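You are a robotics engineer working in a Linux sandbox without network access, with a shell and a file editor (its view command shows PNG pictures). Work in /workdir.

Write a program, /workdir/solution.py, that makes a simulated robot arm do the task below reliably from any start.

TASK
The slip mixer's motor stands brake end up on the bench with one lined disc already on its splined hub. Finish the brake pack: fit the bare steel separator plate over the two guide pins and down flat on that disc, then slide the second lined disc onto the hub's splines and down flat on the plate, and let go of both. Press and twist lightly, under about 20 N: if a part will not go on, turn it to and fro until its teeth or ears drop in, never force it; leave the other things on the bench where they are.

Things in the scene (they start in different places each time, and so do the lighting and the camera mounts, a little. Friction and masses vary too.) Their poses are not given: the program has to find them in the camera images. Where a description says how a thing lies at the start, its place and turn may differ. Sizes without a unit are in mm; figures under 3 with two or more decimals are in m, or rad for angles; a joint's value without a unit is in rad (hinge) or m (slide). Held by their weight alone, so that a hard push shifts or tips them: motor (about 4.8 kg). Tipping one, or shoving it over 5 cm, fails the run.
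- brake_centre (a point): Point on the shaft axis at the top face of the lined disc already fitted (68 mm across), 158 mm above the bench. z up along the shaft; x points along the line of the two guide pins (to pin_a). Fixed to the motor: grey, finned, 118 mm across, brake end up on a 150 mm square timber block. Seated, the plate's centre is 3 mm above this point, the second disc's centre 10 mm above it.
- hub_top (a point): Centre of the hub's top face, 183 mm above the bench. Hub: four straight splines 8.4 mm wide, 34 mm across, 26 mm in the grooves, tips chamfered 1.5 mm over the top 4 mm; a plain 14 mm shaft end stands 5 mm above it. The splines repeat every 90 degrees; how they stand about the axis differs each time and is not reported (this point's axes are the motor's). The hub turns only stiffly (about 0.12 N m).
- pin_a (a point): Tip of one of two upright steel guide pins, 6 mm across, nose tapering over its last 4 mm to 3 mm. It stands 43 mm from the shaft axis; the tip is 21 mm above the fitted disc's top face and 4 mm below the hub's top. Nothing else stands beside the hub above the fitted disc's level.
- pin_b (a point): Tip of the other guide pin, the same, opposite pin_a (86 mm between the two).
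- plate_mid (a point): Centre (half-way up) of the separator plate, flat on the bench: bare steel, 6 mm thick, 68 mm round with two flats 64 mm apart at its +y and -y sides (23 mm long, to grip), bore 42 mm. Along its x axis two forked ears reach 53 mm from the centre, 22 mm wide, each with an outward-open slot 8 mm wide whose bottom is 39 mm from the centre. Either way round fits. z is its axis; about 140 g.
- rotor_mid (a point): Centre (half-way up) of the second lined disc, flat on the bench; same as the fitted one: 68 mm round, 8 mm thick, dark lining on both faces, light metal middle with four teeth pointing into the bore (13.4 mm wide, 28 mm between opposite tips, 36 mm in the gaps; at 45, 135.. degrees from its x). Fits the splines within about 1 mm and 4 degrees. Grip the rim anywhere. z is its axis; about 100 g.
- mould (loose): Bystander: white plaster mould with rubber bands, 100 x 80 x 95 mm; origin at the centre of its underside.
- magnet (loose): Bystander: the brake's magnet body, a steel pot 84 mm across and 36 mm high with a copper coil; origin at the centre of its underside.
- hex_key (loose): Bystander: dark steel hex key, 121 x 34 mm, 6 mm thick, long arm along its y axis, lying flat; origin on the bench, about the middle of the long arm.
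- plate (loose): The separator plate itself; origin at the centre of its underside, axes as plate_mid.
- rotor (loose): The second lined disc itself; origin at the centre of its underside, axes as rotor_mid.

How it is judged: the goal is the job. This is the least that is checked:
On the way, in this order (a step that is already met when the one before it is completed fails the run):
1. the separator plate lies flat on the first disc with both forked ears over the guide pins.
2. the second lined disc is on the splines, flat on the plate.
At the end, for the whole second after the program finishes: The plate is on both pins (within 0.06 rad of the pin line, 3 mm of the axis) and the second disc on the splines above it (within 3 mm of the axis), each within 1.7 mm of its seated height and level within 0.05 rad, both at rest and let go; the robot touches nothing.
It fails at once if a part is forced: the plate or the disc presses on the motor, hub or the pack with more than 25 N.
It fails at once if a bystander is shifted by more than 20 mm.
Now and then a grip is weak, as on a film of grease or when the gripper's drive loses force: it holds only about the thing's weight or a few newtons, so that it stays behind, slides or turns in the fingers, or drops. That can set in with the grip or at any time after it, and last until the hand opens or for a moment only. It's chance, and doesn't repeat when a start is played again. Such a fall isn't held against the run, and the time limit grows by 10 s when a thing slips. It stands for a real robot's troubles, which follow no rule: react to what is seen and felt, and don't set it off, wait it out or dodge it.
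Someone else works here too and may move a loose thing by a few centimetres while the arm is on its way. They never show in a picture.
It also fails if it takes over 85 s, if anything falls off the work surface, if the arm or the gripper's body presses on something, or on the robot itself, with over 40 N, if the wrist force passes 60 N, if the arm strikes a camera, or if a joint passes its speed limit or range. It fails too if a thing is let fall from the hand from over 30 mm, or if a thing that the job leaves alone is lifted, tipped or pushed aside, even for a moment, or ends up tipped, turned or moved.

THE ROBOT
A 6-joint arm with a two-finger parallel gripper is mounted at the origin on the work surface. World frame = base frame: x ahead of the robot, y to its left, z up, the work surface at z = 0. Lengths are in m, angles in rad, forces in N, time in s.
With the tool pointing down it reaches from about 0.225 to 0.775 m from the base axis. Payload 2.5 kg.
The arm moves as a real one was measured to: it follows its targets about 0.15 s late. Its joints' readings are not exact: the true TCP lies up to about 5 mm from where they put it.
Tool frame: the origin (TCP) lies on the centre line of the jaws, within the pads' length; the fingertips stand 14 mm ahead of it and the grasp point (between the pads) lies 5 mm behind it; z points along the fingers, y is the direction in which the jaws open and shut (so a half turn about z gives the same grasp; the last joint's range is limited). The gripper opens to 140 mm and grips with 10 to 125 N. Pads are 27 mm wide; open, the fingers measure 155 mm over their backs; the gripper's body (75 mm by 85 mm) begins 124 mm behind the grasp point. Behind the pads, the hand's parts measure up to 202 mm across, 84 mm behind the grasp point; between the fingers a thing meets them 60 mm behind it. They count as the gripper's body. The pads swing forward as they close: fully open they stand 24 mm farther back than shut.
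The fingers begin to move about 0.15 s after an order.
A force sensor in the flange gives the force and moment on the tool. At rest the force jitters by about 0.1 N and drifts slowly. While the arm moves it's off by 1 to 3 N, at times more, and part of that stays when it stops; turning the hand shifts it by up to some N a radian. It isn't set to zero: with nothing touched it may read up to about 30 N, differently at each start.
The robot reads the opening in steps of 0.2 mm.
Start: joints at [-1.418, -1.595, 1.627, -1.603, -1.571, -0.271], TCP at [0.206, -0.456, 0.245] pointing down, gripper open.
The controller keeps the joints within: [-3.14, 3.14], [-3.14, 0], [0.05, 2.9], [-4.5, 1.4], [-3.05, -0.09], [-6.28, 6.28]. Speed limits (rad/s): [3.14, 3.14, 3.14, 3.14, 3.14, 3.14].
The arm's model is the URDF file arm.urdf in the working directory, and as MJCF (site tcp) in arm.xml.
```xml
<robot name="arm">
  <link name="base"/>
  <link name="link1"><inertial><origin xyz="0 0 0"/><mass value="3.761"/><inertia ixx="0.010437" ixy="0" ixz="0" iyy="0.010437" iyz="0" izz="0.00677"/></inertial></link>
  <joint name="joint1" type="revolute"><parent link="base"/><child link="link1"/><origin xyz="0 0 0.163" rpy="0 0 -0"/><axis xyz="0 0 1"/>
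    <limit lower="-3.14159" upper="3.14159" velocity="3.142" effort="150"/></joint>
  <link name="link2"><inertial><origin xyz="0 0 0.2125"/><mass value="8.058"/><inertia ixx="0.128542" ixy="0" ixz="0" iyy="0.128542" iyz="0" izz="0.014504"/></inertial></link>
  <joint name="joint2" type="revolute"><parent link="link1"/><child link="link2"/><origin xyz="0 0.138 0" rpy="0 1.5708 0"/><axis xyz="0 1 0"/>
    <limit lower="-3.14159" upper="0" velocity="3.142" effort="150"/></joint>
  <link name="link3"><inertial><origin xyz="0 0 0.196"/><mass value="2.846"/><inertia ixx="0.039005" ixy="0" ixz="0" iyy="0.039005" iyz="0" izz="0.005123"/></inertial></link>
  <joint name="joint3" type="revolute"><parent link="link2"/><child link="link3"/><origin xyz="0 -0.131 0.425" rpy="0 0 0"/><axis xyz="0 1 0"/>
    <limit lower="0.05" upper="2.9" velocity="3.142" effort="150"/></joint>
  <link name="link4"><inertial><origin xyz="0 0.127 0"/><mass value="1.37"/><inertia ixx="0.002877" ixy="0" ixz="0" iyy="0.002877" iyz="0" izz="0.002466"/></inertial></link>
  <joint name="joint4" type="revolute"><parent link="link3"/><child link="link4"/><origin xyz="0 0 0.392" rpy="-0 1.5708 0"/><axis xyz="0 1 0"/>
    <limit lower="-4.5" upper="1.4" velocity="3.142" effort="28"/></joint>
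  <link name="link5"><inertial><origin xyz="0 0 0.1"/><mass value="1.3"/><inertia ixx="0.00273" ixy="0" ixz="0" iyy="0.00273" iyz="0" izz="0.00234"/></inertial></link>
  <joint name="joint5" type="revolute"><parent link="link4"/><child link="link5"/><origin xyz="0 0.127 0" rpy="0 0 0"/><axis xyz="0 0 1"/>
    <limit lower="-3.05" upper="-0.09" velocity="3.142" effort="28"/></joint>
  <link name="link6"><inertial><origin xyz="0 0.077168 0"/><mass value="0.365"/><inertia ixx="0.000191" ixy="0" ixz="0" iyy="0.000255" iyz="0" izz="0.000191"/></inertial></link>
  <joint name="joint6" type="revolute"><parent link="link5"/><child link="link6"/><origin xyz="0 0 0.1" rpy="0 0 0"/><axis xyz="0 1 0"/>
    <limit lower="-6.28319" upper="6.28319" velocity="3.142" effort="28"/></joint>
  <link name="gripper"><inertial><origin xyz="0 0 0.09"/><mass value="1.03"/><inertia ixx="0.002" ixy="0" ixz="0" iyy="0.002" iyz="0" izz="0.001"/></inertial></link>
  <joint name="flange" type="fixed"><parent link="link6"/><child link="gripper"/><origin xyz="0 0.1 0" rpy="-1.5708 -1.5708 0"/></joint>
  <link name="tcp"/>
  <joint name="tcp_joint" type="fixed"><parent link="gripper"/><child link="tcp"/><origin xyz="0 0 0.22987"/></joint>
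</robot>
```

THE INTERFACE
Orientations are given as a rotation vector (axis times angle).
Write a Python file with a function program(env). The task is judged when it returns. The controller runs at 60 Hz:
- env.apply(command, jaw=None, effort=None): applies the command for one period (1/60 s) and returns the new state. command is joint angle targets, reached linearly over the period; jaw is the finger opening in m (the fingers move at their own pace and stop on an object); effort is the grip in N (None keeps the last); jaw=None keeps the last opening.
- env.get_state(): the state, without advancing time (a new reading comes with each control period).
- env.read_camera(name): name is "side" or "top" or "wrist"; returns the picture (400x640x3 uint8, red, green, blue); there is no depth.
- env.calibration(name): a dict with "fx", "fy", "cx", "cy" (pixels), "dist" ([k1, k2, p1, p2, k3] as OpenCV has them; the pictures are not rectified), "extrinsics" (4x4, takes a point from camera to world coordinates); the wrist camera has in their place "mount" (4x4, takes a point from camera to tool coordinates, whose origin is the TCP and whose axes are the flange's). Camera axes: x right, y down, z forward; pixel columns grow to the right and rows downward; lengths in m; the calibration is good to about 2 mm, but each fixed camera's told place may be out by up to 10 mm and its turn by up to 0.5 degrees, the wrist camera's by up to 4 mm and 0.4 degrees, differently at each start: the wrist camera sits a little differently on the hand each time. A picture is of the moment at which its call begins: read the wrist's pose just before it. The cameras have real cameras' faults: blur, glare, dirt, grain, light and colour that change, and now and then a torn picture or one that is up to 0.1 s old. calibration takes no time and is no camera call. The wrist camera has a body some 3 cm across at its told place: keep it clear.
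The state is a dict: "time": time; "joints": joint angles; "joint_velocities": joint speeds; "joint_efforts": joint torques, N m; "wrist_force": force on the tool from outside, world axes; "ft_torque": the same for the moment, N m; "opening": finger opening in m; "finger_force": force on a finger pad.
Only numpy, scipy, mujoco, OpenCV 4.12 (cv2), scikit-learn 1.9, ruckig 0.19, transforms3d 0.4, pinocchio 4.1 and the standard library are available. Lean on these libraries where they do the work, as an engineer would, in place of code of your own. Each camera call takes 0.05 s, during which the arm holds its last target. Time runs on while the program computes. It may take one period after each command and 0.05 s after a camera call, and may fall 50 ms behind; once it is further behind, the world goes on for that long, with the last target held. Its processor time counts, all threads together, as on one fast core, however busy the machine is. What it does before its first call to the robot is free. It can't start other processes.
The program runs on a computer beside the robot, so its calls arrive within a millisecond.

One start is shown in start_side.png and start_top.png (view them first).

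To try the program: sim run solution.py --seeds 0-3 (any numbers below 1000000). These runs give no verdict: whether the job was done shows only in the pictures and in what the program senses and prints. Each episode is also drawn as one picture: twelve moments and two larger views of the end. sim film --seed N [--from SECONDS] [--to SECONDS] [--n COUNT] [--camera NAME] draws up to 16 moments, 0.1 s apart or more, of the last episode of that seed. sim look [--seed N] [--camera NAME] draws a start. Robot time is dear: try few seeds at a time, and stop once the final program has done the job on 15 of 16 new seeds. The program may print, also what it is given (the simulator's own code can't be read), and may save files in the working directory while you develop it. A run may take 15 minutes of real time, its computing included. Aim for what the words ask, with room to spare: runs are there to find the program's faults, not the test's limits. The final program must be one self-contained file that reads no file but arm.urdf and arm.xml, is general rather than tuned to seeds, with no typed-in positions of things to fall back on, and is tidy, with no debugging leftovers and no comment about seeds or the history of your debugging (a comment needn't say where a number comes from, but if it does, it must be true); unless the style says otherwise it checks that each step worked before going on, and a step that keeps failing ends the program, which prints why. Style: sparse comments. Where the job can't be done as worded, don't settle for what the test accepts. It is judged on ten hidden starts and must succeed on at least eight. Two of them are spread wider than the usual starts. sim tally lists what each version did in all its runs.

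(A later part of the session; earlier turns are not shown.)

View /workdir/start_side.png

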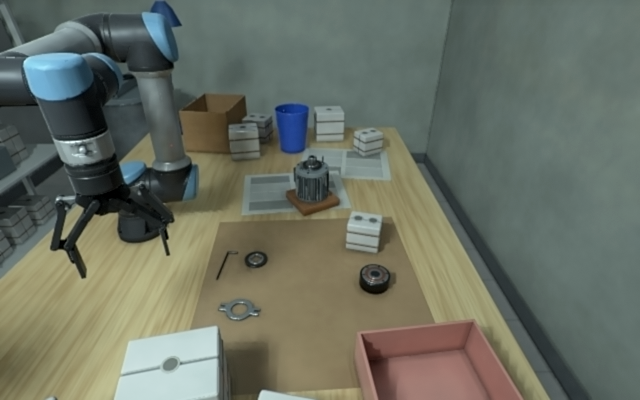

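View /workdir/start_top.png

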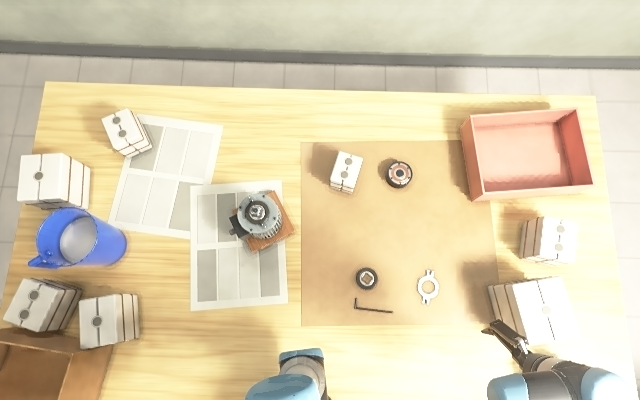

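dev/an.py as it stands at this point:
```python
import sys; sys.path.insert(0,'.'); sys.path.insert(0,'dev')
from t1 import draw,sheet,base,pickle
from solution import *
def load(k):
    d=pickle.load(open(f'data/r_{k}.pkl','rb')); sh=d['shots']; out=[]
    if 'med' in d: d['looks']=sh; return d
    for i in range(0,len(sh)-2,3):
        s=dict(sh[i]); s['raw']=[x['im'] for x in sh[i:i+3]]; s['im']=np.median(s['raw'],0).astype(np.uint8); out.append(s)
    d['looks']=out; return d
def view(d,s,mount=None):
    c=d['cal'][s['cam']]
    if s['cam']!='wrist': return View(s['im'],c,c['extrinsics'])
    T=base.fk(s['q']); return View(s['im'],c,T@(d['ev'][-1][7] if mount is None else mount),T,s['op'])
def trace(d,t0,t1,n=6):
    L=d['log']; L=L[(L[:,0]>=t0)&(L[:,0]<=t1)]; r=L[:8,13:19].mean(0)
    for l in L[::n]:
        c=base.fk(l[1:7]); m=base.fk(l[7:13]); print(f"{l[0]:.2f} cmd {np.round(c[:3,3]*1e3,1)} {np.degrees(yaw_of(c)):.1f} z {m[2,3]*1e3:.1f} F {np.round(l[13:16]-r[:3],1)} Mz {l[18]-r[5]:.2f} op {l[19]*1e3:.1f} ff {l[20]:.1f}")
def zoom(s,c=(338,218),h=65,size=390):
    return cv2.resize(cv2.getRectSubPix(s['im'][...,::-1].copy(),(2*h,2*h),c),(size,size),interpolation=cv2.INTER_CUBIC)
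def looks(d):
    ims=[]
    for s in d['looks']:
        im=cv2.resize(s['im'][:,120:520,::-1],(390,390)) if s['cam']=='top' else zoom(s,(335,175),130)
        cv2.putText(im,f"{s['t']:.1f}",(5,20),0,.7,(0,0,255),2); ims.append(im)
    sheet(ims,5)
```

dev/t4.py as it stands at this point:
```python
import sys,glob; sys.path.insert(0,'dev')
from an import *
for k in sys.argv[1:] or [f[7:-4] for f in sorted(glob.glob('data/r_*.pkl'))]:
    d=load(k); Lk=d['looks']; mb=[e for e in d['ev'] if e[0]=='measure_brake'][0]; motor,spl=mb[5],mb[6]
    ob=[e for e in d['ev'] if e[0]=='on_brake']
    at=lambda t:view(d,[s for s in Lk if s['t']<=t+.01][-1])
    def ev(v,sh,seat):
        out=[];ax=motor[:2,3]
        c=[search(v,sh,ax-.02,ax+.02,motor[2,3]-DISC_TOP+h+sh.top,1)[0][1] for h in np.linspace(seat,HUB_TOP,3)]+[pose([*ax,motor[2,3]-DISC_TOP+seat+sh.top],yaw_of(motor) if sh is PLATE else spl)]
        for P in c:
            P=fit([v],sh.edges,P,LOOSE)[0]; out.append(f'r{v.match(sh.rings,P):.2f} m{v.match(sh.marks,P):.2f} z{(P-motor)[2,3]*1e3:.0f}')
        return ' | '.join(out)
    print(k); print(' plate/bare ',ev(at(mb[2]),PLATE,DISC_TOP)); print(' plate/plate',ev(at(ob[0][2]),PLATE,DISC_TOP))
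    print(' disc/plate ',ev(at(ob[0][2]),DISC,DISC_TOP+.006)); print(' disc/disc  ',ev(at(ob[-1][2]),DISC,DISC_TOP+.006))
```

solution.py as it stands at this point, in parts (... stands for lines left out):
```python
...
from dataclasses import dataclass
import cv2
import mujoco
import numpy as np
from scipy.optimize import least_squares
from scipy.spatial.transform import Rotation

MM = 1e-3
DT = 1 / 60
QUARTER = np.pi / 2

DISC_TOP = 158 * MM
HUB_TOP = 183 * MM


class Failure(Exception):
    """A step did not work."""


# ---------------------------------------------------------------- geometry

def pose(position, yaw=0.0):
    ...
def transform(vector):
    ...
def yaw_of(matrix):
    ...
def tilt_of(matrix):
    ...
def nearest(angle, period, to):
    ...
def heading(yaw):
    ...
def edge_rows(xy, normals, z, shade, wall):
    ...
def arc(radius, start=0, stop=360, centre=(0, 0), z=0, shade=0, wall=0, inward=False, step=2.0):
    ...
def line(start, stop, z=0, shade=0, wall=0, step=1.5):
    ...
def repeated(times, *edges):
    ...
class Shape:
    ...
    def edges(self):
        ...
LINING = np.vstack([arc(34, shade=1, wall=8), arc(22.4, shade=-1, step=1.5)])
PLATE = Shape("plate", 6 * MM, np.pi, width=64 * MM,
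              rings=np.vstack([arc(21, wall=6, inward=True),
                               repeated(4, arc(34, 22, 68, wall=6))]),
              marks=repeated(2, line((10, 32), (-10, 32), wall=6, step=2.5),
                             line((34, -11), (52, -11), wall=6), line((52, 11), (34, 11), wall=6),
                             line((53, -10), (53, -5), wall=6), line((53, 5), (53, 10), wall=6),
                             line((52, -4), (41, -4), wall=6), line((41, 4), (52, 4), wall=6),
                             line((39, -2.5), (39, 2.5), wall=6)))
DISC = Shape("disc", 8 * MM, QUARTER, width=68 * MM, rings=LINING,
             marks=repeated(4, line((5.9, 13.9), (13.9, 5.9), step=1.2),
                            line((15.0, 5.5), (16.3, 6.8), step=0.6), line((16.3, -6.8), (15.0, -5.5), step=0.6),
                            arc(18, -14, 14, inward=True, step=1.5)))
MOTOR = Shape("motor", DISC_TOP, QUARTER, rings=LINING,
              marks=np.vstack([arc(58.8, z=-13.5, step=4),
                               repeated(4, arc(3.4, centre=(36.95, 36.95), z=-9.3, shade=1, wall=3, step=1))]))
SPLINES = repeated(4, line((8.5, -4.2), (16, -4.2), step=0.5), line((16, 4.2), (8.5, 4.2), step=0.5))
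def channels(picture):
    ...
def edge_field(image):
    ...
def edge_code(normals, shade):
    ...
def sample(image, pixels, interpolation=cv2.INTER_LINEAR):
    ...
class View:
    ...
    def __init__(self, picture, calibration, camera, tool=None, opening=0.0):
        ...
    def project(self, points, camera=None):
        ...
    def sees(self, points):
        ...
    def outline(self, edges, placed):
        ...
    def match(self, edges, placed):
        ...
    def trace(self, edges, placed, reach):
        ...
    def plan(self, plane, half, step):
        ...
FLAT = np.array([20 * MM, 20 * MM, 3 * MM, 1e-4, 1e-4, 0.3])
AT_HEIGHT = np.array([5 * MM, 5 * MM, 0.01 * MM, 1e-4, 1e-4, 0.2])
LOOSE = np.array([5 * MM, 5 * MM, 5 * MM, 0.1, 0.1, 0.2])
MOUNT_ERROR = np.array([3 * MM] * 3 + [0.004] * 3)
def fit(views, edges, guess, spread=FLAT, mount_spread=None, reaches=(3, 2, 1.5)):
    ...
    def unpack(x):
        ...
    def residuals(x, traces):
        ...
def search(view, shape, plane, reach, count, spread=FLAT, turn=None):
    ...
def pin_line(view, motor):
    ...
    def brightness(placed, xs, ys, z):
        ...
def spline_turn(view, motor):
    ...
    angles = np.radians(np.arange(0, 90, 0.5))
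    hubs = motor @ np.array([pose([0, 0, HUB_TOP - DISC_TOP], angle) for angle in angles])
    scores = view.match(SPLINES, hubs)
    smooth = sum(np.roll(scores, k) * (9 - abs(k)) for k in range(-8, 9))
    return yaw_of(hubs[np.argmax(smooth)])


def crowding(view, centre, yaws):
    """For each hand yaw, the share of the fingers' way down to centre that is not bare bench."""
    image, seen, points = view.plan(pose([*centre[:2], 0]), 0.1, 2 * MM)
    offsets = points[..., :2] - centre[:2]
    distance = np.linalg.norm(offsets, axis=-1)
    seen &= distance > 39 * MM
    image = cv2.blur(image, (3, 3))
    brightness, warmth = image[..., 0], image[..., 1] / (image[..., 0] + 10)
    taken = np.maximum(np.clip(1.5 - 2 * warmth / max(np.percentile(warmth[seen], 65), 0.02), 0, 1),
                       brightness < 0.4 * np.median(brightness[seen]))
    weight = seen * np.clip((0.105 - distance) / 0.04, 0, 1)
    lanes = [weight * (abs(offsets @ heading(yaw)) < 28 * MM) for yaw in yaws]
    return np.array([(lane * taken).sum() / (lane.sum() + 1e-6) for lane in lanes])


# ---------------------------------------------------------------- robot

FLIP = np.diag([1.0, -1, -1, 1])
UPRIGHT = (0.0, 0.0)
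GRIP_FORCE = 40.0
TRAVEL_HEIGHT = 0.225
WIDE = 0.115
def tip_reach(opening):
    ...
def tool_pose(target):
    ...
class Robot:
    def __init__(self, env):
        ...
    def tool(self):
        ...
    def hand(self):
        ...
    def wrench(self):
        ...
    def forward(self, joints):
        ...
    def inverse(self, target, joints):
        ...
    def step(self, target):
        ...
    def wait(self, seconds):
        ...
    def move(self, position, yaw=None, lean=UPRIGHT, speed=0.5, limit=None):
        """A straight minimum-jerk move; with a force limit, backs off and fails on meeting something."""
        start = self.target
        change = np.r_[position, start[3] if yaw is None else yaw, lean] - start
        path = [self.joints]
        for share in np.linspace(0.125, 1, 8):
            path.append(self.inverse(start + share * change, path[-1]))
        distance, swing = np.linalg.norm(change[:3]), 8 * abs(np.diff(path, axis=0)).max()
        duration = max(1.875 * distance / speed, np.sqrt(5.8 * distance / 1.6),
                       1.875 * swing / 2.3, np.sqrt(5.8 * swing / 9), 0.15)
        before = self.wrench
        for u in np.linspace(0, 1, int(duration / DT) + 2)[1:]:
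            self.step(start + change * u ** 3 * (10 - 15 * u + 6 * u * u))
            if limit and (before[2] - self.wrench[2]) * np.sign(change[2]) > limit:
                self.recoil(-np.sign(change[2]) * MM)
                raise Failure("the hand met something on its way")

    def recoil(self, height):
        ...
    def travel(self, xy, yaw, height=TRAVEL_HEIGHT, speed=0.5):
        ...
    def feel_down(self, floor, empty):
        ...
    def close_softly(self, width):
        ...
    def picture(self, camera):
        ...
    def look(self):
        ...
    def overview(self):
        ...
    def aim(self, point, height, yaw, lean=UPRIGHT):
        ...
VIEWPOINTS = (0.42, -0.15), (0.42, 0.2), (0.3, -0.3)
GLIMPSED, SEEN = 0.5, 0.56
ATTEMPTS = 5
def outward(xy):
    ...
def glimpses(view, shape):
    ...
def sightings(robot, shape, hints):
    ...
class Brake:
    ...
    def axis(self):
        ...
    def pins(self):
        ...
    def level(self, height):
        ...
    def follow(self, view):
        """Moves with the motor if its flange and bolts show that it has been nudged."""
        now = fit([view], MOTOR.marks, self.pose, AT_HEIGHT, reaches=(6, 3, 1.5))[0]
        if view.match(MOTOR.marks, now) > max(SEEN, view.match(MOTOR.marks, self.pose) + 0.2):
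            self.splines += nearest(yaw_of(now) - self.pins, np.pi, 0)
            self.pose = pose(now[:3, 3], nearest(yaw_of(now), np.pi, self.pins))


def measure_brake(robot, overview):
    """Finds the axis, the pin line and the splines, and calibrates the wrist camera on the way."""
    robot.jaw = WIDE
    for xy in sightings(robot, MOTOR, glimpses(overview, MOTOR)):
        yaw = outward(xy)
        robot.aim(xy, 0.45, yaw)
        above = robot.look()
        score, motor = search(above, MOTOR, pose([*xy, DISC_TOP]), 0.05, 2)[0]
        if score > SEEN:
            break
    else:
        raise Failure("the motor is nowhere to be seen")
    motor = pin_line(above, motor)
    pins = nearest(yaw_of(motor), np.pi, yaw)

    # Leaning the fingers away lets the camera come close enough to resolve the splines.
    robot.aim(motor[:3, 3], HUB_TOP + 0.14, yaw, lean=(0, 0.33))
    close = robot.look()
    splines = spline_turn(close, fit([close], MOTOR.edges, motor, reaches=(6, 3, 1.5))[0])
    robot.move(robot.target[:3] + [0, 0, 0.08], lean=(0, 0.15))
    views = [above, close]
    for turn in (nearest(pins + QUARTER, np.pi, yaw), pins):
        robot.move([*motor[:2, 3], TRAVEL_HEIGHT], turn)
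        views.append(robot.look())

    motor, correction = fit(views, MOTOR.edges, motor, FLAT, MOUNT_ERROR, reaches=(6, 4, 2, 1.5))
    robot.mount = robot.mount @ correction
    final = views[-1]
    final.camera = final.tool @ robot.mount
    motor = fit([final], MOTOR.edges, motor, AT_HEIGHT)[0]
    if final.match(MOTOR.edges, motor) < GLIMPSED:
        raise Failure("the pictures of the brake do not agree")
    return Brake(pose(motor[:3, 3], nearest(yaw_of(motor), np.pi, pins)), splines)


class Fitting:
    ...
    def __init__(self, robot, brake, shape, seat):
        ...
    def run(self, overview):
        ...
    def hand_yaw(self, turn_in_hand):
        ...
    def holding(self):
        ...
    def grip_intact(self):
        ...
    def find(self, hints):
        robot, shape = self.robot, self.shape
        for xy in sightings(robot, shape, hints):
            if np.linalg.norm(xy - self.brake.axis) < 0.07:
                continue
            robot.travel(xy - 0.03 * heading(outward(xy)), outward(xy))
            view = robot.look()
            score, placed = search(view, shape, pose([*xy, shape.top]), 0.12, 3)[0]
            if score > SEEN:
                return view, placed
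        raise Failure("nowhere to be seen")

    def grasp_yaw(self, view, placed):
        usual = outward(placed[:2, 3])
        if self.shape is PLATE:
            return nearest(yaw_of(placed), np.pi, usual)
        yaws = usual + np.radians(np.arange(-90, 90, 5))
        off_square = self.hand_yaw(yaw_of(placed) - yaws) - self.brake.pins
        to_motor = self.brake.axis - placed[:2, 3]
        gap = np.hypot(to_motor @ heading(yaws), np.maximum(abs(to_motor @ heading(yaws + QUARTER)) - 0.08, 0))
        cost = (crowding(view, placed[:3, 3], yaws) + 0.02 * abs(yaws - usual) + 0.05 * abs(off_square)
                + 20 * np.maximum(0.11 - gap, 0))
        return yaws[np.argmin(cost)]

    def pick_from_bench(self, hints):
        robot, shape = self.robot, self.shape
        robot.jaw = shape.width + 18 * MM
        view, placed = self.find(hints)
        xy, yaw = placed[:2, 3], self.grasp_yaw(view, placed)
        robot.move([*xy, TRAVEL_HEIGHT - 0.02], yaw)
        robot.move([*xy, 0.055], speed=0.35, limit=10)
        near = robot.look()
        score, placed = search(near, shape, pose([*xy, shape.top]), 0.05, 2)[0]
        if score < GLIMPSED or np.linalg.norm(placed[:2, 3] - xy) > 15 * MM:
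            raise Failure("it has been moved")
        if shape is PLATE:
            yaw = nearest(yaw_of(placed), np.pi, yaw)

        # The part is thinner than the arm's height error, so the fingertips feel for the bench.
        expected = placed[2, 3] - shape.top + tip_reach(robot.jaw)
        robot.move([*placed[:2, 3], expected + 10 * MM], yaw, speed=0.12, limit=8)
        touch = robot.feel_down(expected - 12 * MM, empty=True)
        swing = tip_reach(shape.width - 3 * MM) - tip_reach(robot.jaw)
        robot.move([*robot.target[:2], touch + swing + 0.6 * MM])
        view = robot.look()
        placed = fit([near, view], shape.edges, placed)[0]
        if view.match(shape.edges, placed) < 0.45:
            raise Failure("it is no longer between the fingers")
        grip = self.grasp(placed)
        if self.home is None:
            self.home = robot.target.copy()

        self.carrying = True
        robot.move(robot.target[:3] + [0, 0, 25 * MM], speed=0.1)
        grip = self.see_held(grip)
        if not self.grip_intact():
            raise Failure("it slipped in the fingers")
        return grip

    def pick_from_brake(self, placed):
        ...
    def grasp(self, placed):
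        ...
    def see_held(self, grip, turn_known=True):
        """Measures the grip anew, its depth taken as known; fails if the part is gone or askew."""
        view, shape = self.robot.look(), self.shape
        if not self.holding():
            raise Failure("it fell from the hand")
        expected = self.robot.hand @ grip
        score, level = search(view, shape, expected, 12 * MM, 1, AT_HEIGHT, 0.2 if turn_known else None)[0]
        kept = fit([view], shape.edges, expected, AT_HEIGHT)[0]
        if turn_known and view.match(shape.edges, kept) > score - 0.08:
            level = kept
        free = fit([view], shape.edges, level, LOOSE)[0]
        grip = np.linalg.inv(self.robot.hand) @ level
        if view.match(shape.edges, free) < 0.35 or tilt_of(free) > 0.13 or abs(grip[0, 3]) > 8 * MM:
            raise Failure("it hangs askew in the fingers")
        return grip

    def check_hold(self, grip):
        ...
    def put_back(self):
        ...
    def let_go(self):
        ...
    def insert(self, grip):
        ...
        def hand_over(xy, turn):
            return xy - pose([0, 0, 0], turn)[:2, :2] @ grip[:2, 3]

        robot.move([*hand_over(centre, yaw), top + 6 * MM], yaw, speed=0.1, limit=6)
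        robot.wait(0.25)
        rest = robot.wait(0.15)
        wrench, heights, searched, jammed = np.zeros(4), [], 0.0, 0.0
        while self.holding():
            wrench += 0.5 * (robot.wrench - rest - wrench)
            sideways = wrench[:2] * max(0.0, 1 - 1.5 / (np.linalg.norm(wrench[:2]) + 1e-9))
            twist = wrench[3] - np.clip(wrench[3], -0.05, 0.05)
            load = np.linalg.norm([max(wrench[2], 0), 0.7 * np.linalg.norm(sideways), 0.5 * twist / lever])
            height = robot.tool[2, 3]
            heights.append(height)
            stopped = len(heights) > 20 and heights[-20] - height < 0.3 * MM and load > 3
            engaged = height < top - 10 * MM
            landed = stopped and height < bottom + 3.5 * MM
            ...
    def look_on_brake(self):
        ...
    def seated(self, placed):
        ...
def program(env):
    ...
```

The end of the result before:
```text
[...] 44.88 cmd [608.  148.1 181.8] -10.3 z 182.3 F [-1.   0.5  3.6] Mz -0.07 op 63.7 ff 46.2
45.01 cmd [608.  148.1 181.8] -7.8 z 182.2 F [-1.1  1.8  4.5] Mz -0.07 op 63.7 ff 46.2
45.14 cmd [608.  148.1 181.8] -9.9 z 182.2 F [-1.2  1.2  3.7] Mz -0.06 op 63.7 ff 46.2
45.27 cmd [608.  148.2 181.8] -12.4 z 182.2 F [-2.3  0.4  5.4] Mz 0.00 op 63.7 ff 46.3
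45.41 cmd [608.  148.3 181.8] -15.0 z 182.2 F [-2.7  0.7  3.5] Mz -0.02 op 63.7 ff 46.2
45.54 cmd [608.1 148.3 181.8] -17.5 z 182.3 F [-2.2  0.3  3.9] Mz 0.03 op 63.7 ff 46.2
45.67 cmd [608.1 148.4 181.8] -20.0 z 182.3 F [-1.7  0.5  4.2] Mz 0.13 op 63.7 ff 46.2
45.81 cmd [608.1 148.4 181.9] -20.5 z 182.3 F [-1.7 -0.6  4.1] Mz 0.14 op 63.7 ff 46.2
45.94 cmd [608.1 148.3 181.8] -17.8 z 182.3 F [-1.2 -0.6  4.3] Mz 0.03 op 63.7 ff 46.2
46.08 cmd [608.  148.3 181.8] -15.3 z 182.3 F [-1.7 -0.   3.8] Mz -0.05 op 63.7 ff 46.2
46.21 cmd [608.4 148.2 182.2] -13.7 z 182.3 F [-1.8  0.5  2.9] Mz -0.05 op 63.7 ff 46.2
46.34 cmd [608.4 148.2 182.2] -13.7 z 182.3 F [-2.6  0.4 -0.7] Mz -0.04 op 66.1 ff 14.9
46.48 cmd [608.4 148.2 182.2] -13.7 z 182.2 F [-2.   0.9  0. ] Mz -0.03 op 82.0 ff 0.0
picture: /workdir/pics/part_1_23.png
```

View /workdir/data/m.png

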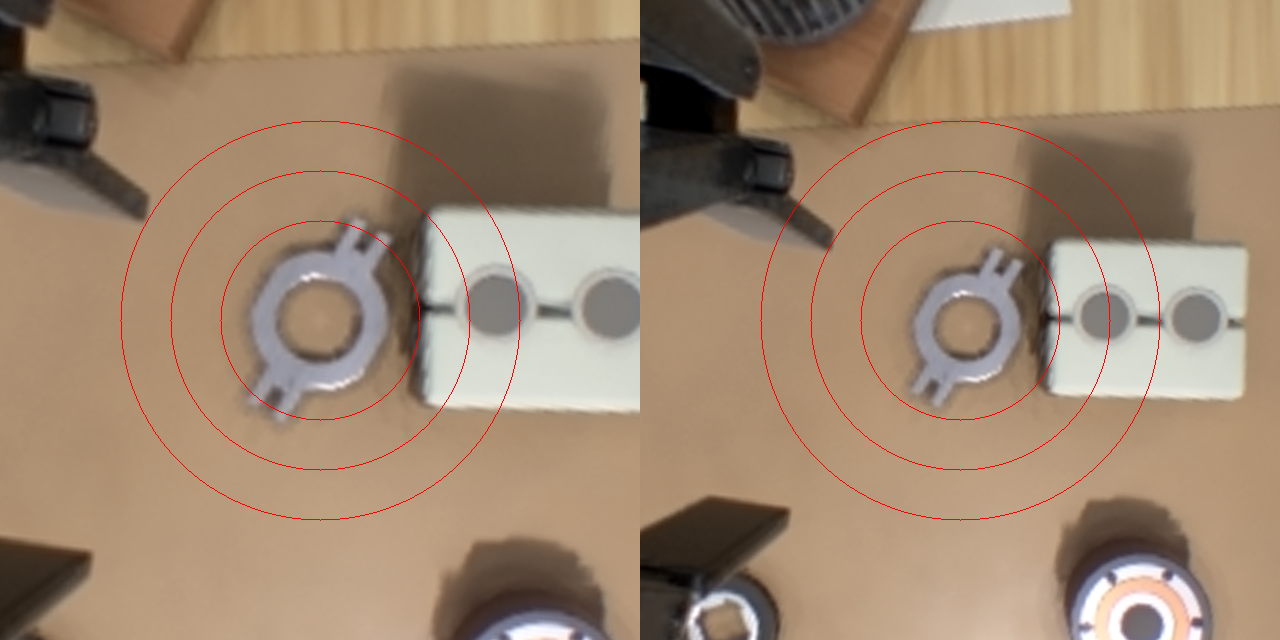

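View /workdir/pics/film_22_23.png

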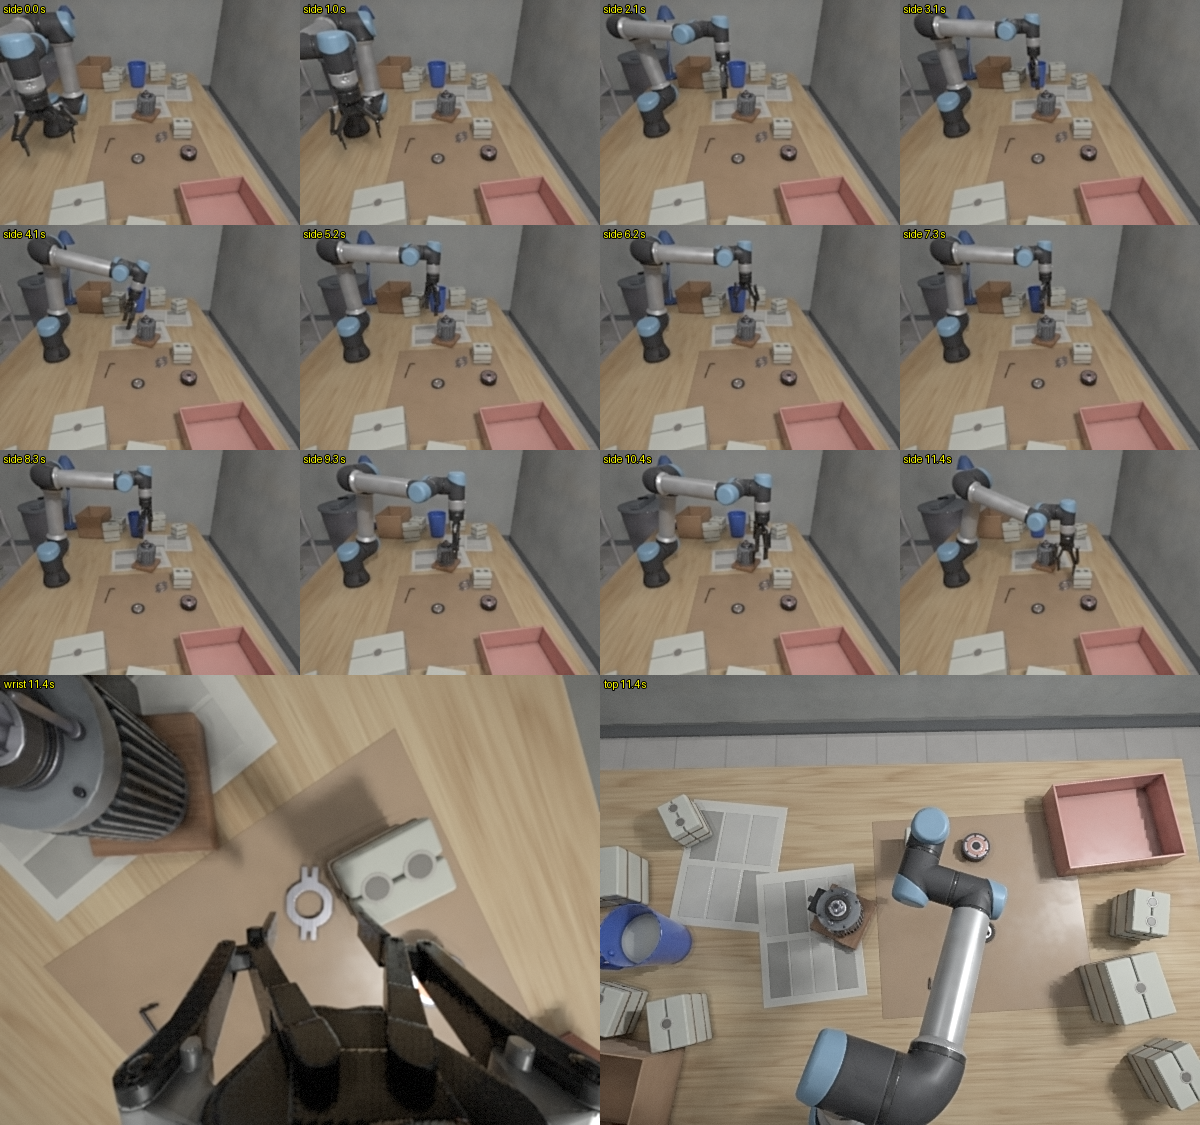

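```bash
cd /workdir; cat > dev/t5.py <<'E'
import sys,glob,re; sys.path.insert(0,'dev')
from an import *
def obstacles(view, shape, placed):
    step=2*MM; out=[]; dbg=[]
    outline=(shape.edges[:,:3]@placed[:3,:3].T+placed[:3,3])
    for height in (0.0,0.095):
        image,seen,points=view.plan(pose([*placed[:2,3],height]),0.16,step)
        field=edge_field(image)
        sharp=cv2.dilate(np.uint8(np.hypot(field[...,2],field[...,3])>0.6),np.ones((3,3)))>0
        own=np.zeros(view.image.shape[:2],np.uint8)
        cv2.polylines(own,np.int32(np.round(view.project(outline)))[:,None,None].repeat(2,1),False,1,5); cv2.circle(own,np.int32(view.project(placed[:3,3])),14,1,-1)
        seen&=sample(own,view.project(points),cv2.INTER_NEAREST)==0
        b=cv2.blur(image,(2,2)); warmth=b[...,1]/(b[...,0]+10); light=b[...,0]/np.median(b[...,0][seen])
        grey=warmth<0.55*np.percentile(warmth[seen],60)
        if height: taken=cv2.morphologyEx(np.uint8(grey&(light>.6)&seen),cv2.MORPH_OPEN,np.ones((7,7)))>0; sharp=cv2.dilate(np.uint8(sharp&seen),np.ones((5,5)))>0
        else: taken=grey|(light<.3)
        m=taken&sharp&seen; out.append(points[m][:,:2])
    return out
if __name__=='__main__':
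  ims=[]
  for f in sorted(glob.glob('data/r_*.pkl')):
    d=load(f[7:-4]); done=set()
    for e in d['ev']:
        if e[0]!='find' or e[4]=='None': continue
        nm=e[3] if isinstance(e[3],str) else e[3][0]
        if nm in done: continue
        done.add(nm); sh=PLATE if nm=='plate' else DISC
        x=[float(a) for a in re.findall(r'-?\d+\.?\d*',e[4])]; P=pose(np.array(x[:3])*MM,np.radians(x[3]))
        s=[s for s in d['looks'] if s['t']<=e[2]+.01][-1]; v=view(d,s)
        g=np.arange(-.16,.16,.0013); X,Y=np.meshgrid(P[0,3]+g,P[1,3]-g)
        im=cv2.remap(s['im'][...,::-1].copy(),v.project(np.dstack([X,Y,X*0])).astype(np.float32),None,cv2.INTER_CUBIC)
        for pts,c in zip(obstacles(v,sh,P),((0,255,0),(0,0,255))):
            for p in pts: cv2.circle(im,np.int32([(p[0]-P[0,3]+.16)/.0013,(P[1,3]-p[1]+.16)/.0013]),0,c,-1)
        cv2.circle(im,(123,123),60,(255,0,0),1); cv2.putText(im,f[7:-4],(3,12),0,.45,(255,0,0)); ims.append(im)
  sheet(ims,7)
E
python dev/t5.py
```

View /workdir/data/m.png

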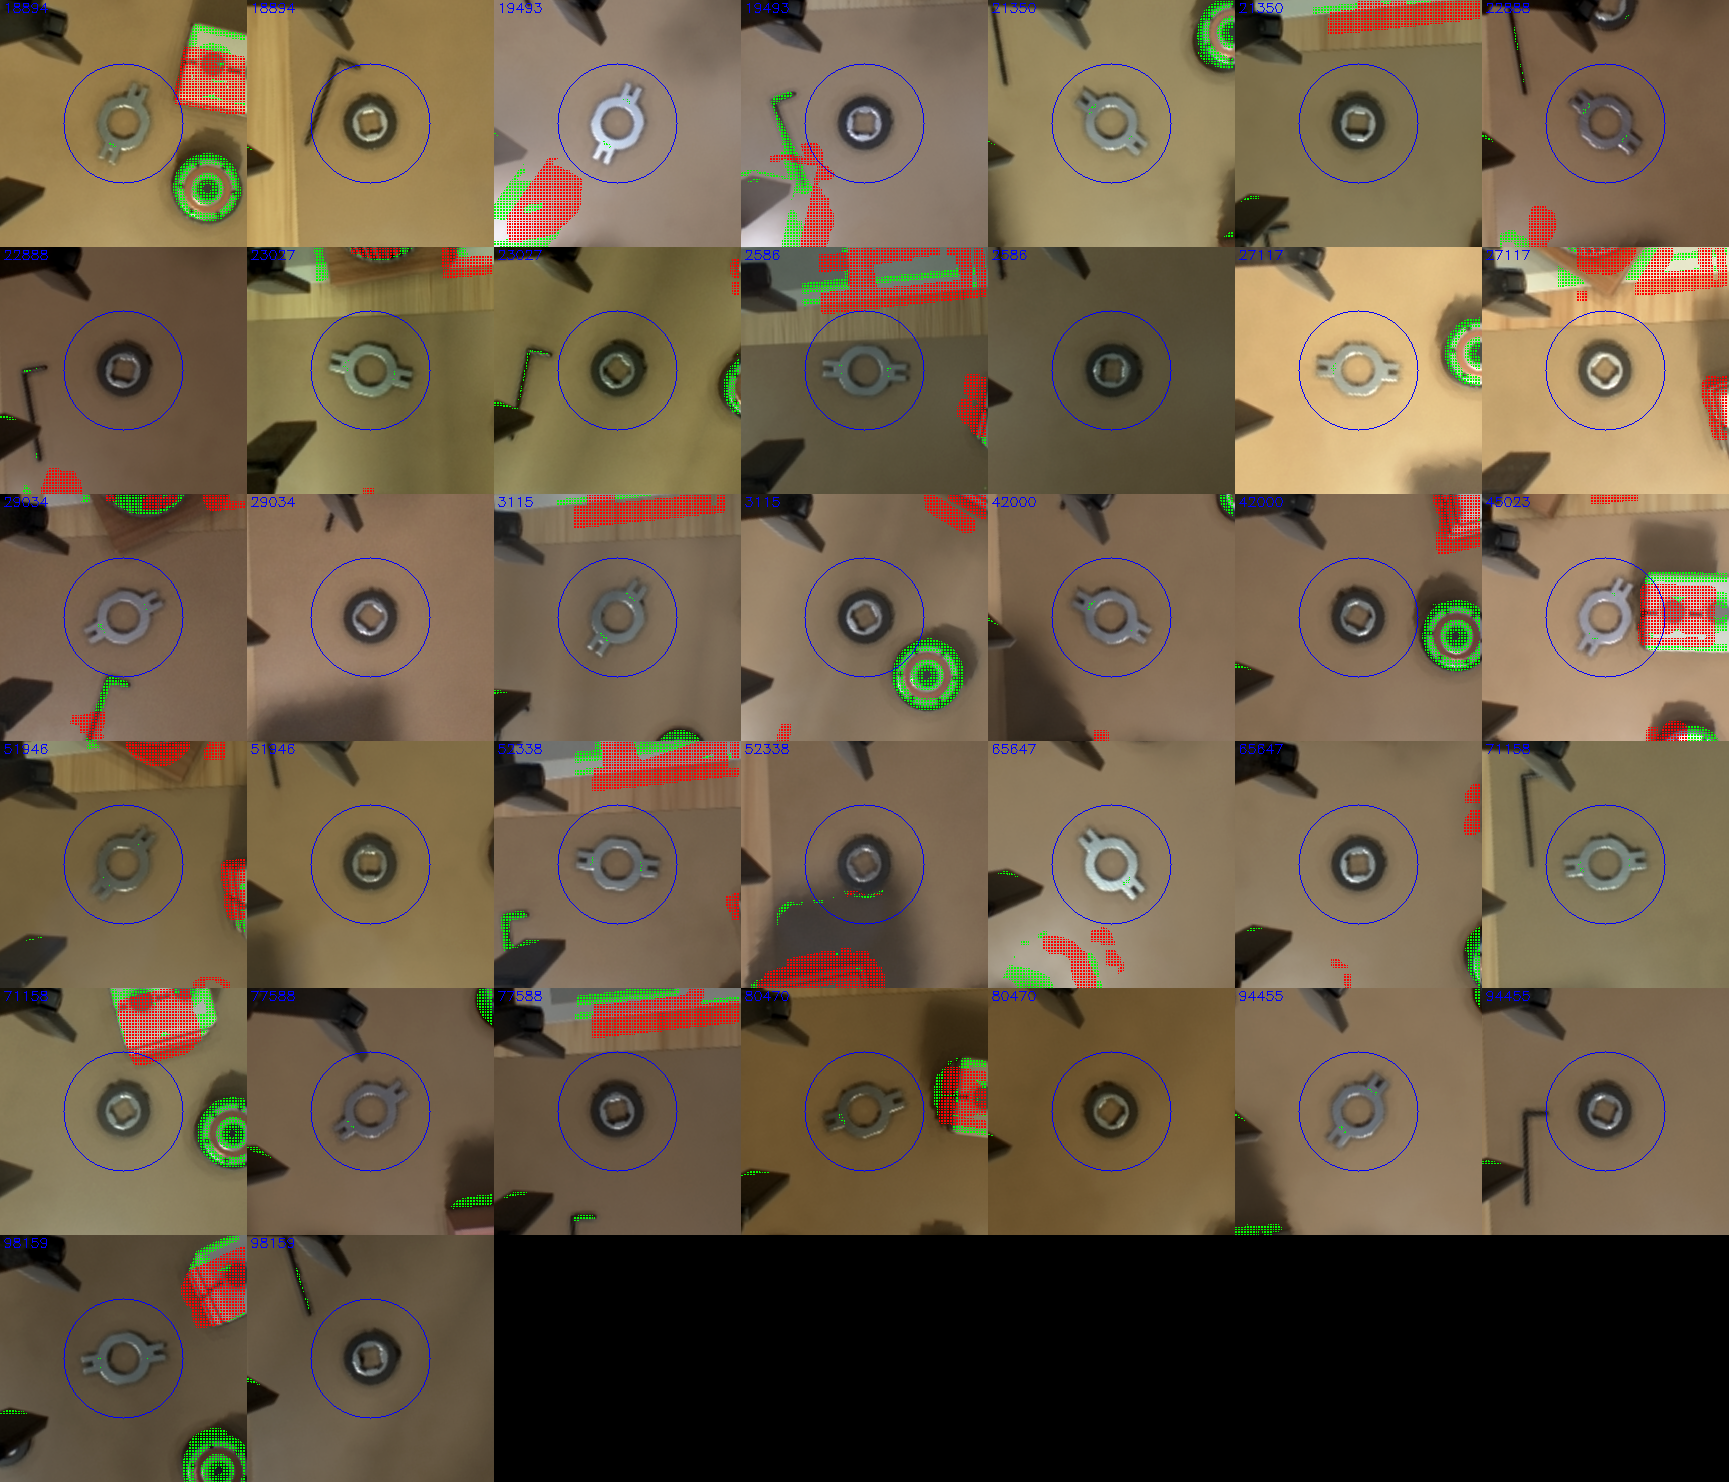

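```bash
cd /workdir; python - <<'E'
s=open('solution.py').read()
def rep(a,b):
    global s
    assert s.count(a)==1,(s.count(a),a); s=s.replace(a,b)
a=s.index("def crowding("); b=s.index("# ---------------------------------------------------------------- robot")
s=s[:a]+'''def obstacles(view, shape, placed):
    """World xy of low things and of tall things around a part: sharp-edged, and not the bench's warm colour."""
    outline = view.project(shape.edges[:, :3] @ placed[:3, :3].T + placed[:3, 3])
    own = cv2.fillConvexPoly(np.zeros(view.image.shape[:2], np.uint8), cv2.convexHull(np.int32(outline + 0.5)), 1)
    own = cv2.dilate(own, np.ones((5, 5)))
    found = []
    for height in (0.0, MOULD_TOP):
        image, seen, points = view.plan(pose([*placed[:2, 3], height]), 0.18, 2 * MM)
        seen &= sample(own, view.project(points), cv2.INTER_NEAREST) == 0
        light = image[..., 0] / np.median(image[..., 0][seen])
        warmth = cv2.blur(image[..., 1] / (image[..., 0] + 10), (3, 3))
        grey = warmth < 0.55 * np.percentile(warmth[seen], 60)
        sharp = seen & (cv2.morphologyEx(light, cv2.MORPH_GRADIENT, np.ones((3, 3))) > 0.22)
        if height:
            # Moulds are broad and pale, which the low things are not.
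            broad = cv2.morphologyEx(np.uint8(seen & grey & (light > 0.6)), cv2.MORPH_OPEN, np.ones((7, 7)))
            taken = (broad & cv2.dilate(np.uint8(sharp), np.ones((7, 7)))) > 0
        else:
            taken = sharp & (grey | (light < 0.5))
        found.append(points[taken][:, :2])
    return found


def gap(points, centre, yaw, half):
    """Distance from a rectangle to the points, a few strays apart; negative if they are inside."""
    local = abs((points - centre) @ pose([0, 0, 0], yaw)[:2, :2]) - half
    distance = np.linalg.norm(np.maximum(local, 0), axis=1) + np.minimum(local.max(axis=1), 0)
    return np.partition(distance, 3)[3]


'''+s[b:]
rep("HUB_TOP = 183 * MM\n","HUB_TOP = 183 * MM\nMOULD_TOP = 95 * MM\n")
rep('''            if limit and (before[2] - self.wrench[2]) * np.sign(change[2]) > limit:''','''            if limit and (before - self.wrench)[:3] @ change[:3] > limit * distance:''')
rep('''def measure_brake(''','''class Surroundings:
    """What stands around a part on the bench, and the room that leaves the hand."""

    def __init__(self, view, shape, placed, brake):
        low, tall = obstacles(view, shape, placed)
        block, motor = (edges[:, :2] @ brake.pose[:2, :2].T + brake.axis
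                        for edges in (repeated(4, line((75, -75), (75, 75))), arc(68)))
        self.low, self.tall = np.vstack([low, block]), np.vstack([tall, motor])

    def room(self, xy, yaw, opening):
        pads, links = (14 * MM, opening / 2 + 8 * MM), (20 * MM, max(opening / 2 + 34 * MM, 64 * MM))
        return min(gap(self.low, xy, yaw, pads), gap(self.tall, xy, yaw, links))

    def way_out(self, xy, yaw, opening):
        """The shortest slide of the plate that makes room for a grasp and brings it nearer to nothing."""
        things = np.vstack([self.low, self.tall])

        def plate_gap(at):
            return min(gap(things, at, yaw, half) for half in ((53 * MM, 11 * MM), (26 * MM, 30 * MM)))

        least = min(plate_gap(xy), 10 * MM) - MM
        best, best_worth = None, self.room(xy, yaw, opening) + 2 * MM
        for direction in heading(np.radians(np.arange(0, 360, 15))).T:
            for distance in np.arange(10, 90, 10) * MM:
                goal = xy + distance * direction
                if plate_gap(goal) < least:
                    break
                worth = min(self.room(goal, yaw, opening), 20 * MM) - 0.1 * distance
                if worth > best_worth:
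                    best, best_worth = goal, worth
        return best


def measure_brake(''')
rep('''            robot.travel(xy - 0.03 * heading(outward(xy)), outward(xy))
''','''            robot.aim(xy * max(1.0, 0.32 / np.linalg.norm(xy)), 0.44, outward(xy))
''')
a=s.index("    def grasp_yaw("); b=s.index("        near = robot.look()")
s=s[:a]+'''    def grasp_yaw(self, around, placed, opening):
        xy = placed[:2, 3]
        if self.shape is PLATE:
            return nearest(yaw_of(placed), np.pi, outward(xy))
        swings = np.radians(np.arange(-90, 90, 5))
        yaws = outward(xy) + swings
        room = np.array([around.room(xy, yaw, opening) for yaw in yaws])
        off_square = self.hand_yaw(yaw_of(placed) - yaws) - self.brake.pins
        return yaws[np.argmax(np.minimum(room, 25 * MM) - 2 * MM * abs(swings) - 5 * MM * abs(off_square))]

    def slide_plate(self, around, placed, goal):
        """Draws the plate along the bench with the shut fingertips in its bore."""
        robot, start = self.robot, placed[:2, 3]
        robot.jaw = 4 * MM
        yaws = outward(start) + np.radians(np.arange(-90, 90, 5))
        room = np.array([min(gap(around.tall, xy, yaw, (20 * MM, 64 * MM)) for xy in (start, goal)) for yaw in yaws])
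        if room.max() < 3 * MM:
            raise Failure("there is no room to reach it")
        print("plate: sliding it clear of its neighbours")
        robot.move([*start, TRAVEL_HEIGHT - 0.02], yaws[np.argmax(np.minimum(room, 30 * MM) - MM * abs(yaws))])
        expected = placed[2, 3] - PLATE.top + tip_reach(robot.jaw)
        robot.move([*start, expected + 13 * MM], speed=0.3, limit=10)
        touch = robot.feel_down(expected - 12 * MM, empty=True)
        robot.move([*start, touch + 1.5 * MM])
        slack = 6 * MM * (goal - start) / np.linalg.norm(goal - start)
        robot.move([*(goal + slack), touch + 1.5 * MM], speed=0.08, limit=8)
        robot.move([*(goal + slack / 2), touch + 1.5 * MM])
        robot.move([*robot.target[:2], TRAVEL_HEIGHT], speed=0.35)

    def pick_from_bench(self, hints):
        robot, shape = self.robot, self.shape
        opening = shape.width + 16 * MM
        for may_slide in (shape is PLATE, shape is PLATE, False):
            robot.jaw = opening
            view, placed = self.find(hints)
            around = Surroundings(view, shape, placed, self.brake)
            xy, yaw = placed[:2, 3], self.grasp_yaw(around, placed, opening)
            room = around.room(xy, yaw, opening)
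            goal = around.way_out(xy, yaw, opening) if may_slide and room < 4 * MM else None
            if goal is None:
                break
            self.slide_plate(around, placed, goal)
            hints = [goal]

        robot.move([*xy, TRAVEL_HEIGHT - 0.02], yaw)
        if room < 0:
            robot.move([*xy, MOULD_TOP + 20 * MM], speed=0.35, limit=10)
        robot.move([*xy, 0.055], speed=0.025 if room < 0 else 0.35, limit=5 if room < 0 else 10)
'''+s[b:]
rep("np.linalg.norm(placed[:2, 3] - xy) > 15 * MM:","np.linalg.norm(placed[:2, 3] - xy) > np.clip(room - 4 * MM, 4 * MM, 15 * MM):")
rep("yaw, speed=0.12, limit=8)","yaw, speed=0.025 if room < 0 else 0.12, limit=8)")
rep("1, AT_HEIGHT, 0.2 if turn_known else None)","1, AT_HEIGHT, 0.35 if turn_known else None)")
rep("if turn_known and view.match(shape.edges, kept) > score - 0.08:","if turn_known and view.match(shape.edges, kept) > score - 0.08 * self.grip_intact():")
rep("landed = stopped and height < bottom + 3.5 * MM","landed = stopped and height < bottom + 5 * MM")
open('solution.py','w').write(s)
t=open('dev/t5.py').read()
a=t.index("def obstacles"); b=t.index("if __name__")
t=t[:a]+t[b:]
t=t.replace("cv2.putText(im,f[7:-4],","S=Surroundings(v,sh,P,Brake(d['ev'][0][5],0)); y=yaw_of(P); rm=S.room(P[:2,3],y,.08) if sh is PLATE else max(S.room(P[:2,3],a,.084) for a in np.arange(0,3.14,.1)); w=S.way_out(P[:2,3],y,.08) if sh is PLATE and rm<.004 else None; cv2.putText(im,f'{f[7:-4]} {rm*1e3:.0f} {\"\" if w is None else np.round((w-P[:2,3])*1e3)}',")
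open('dev/t5.py','w').write(t)
E
python dev/t5.py
```

View /workdir/data/m.png

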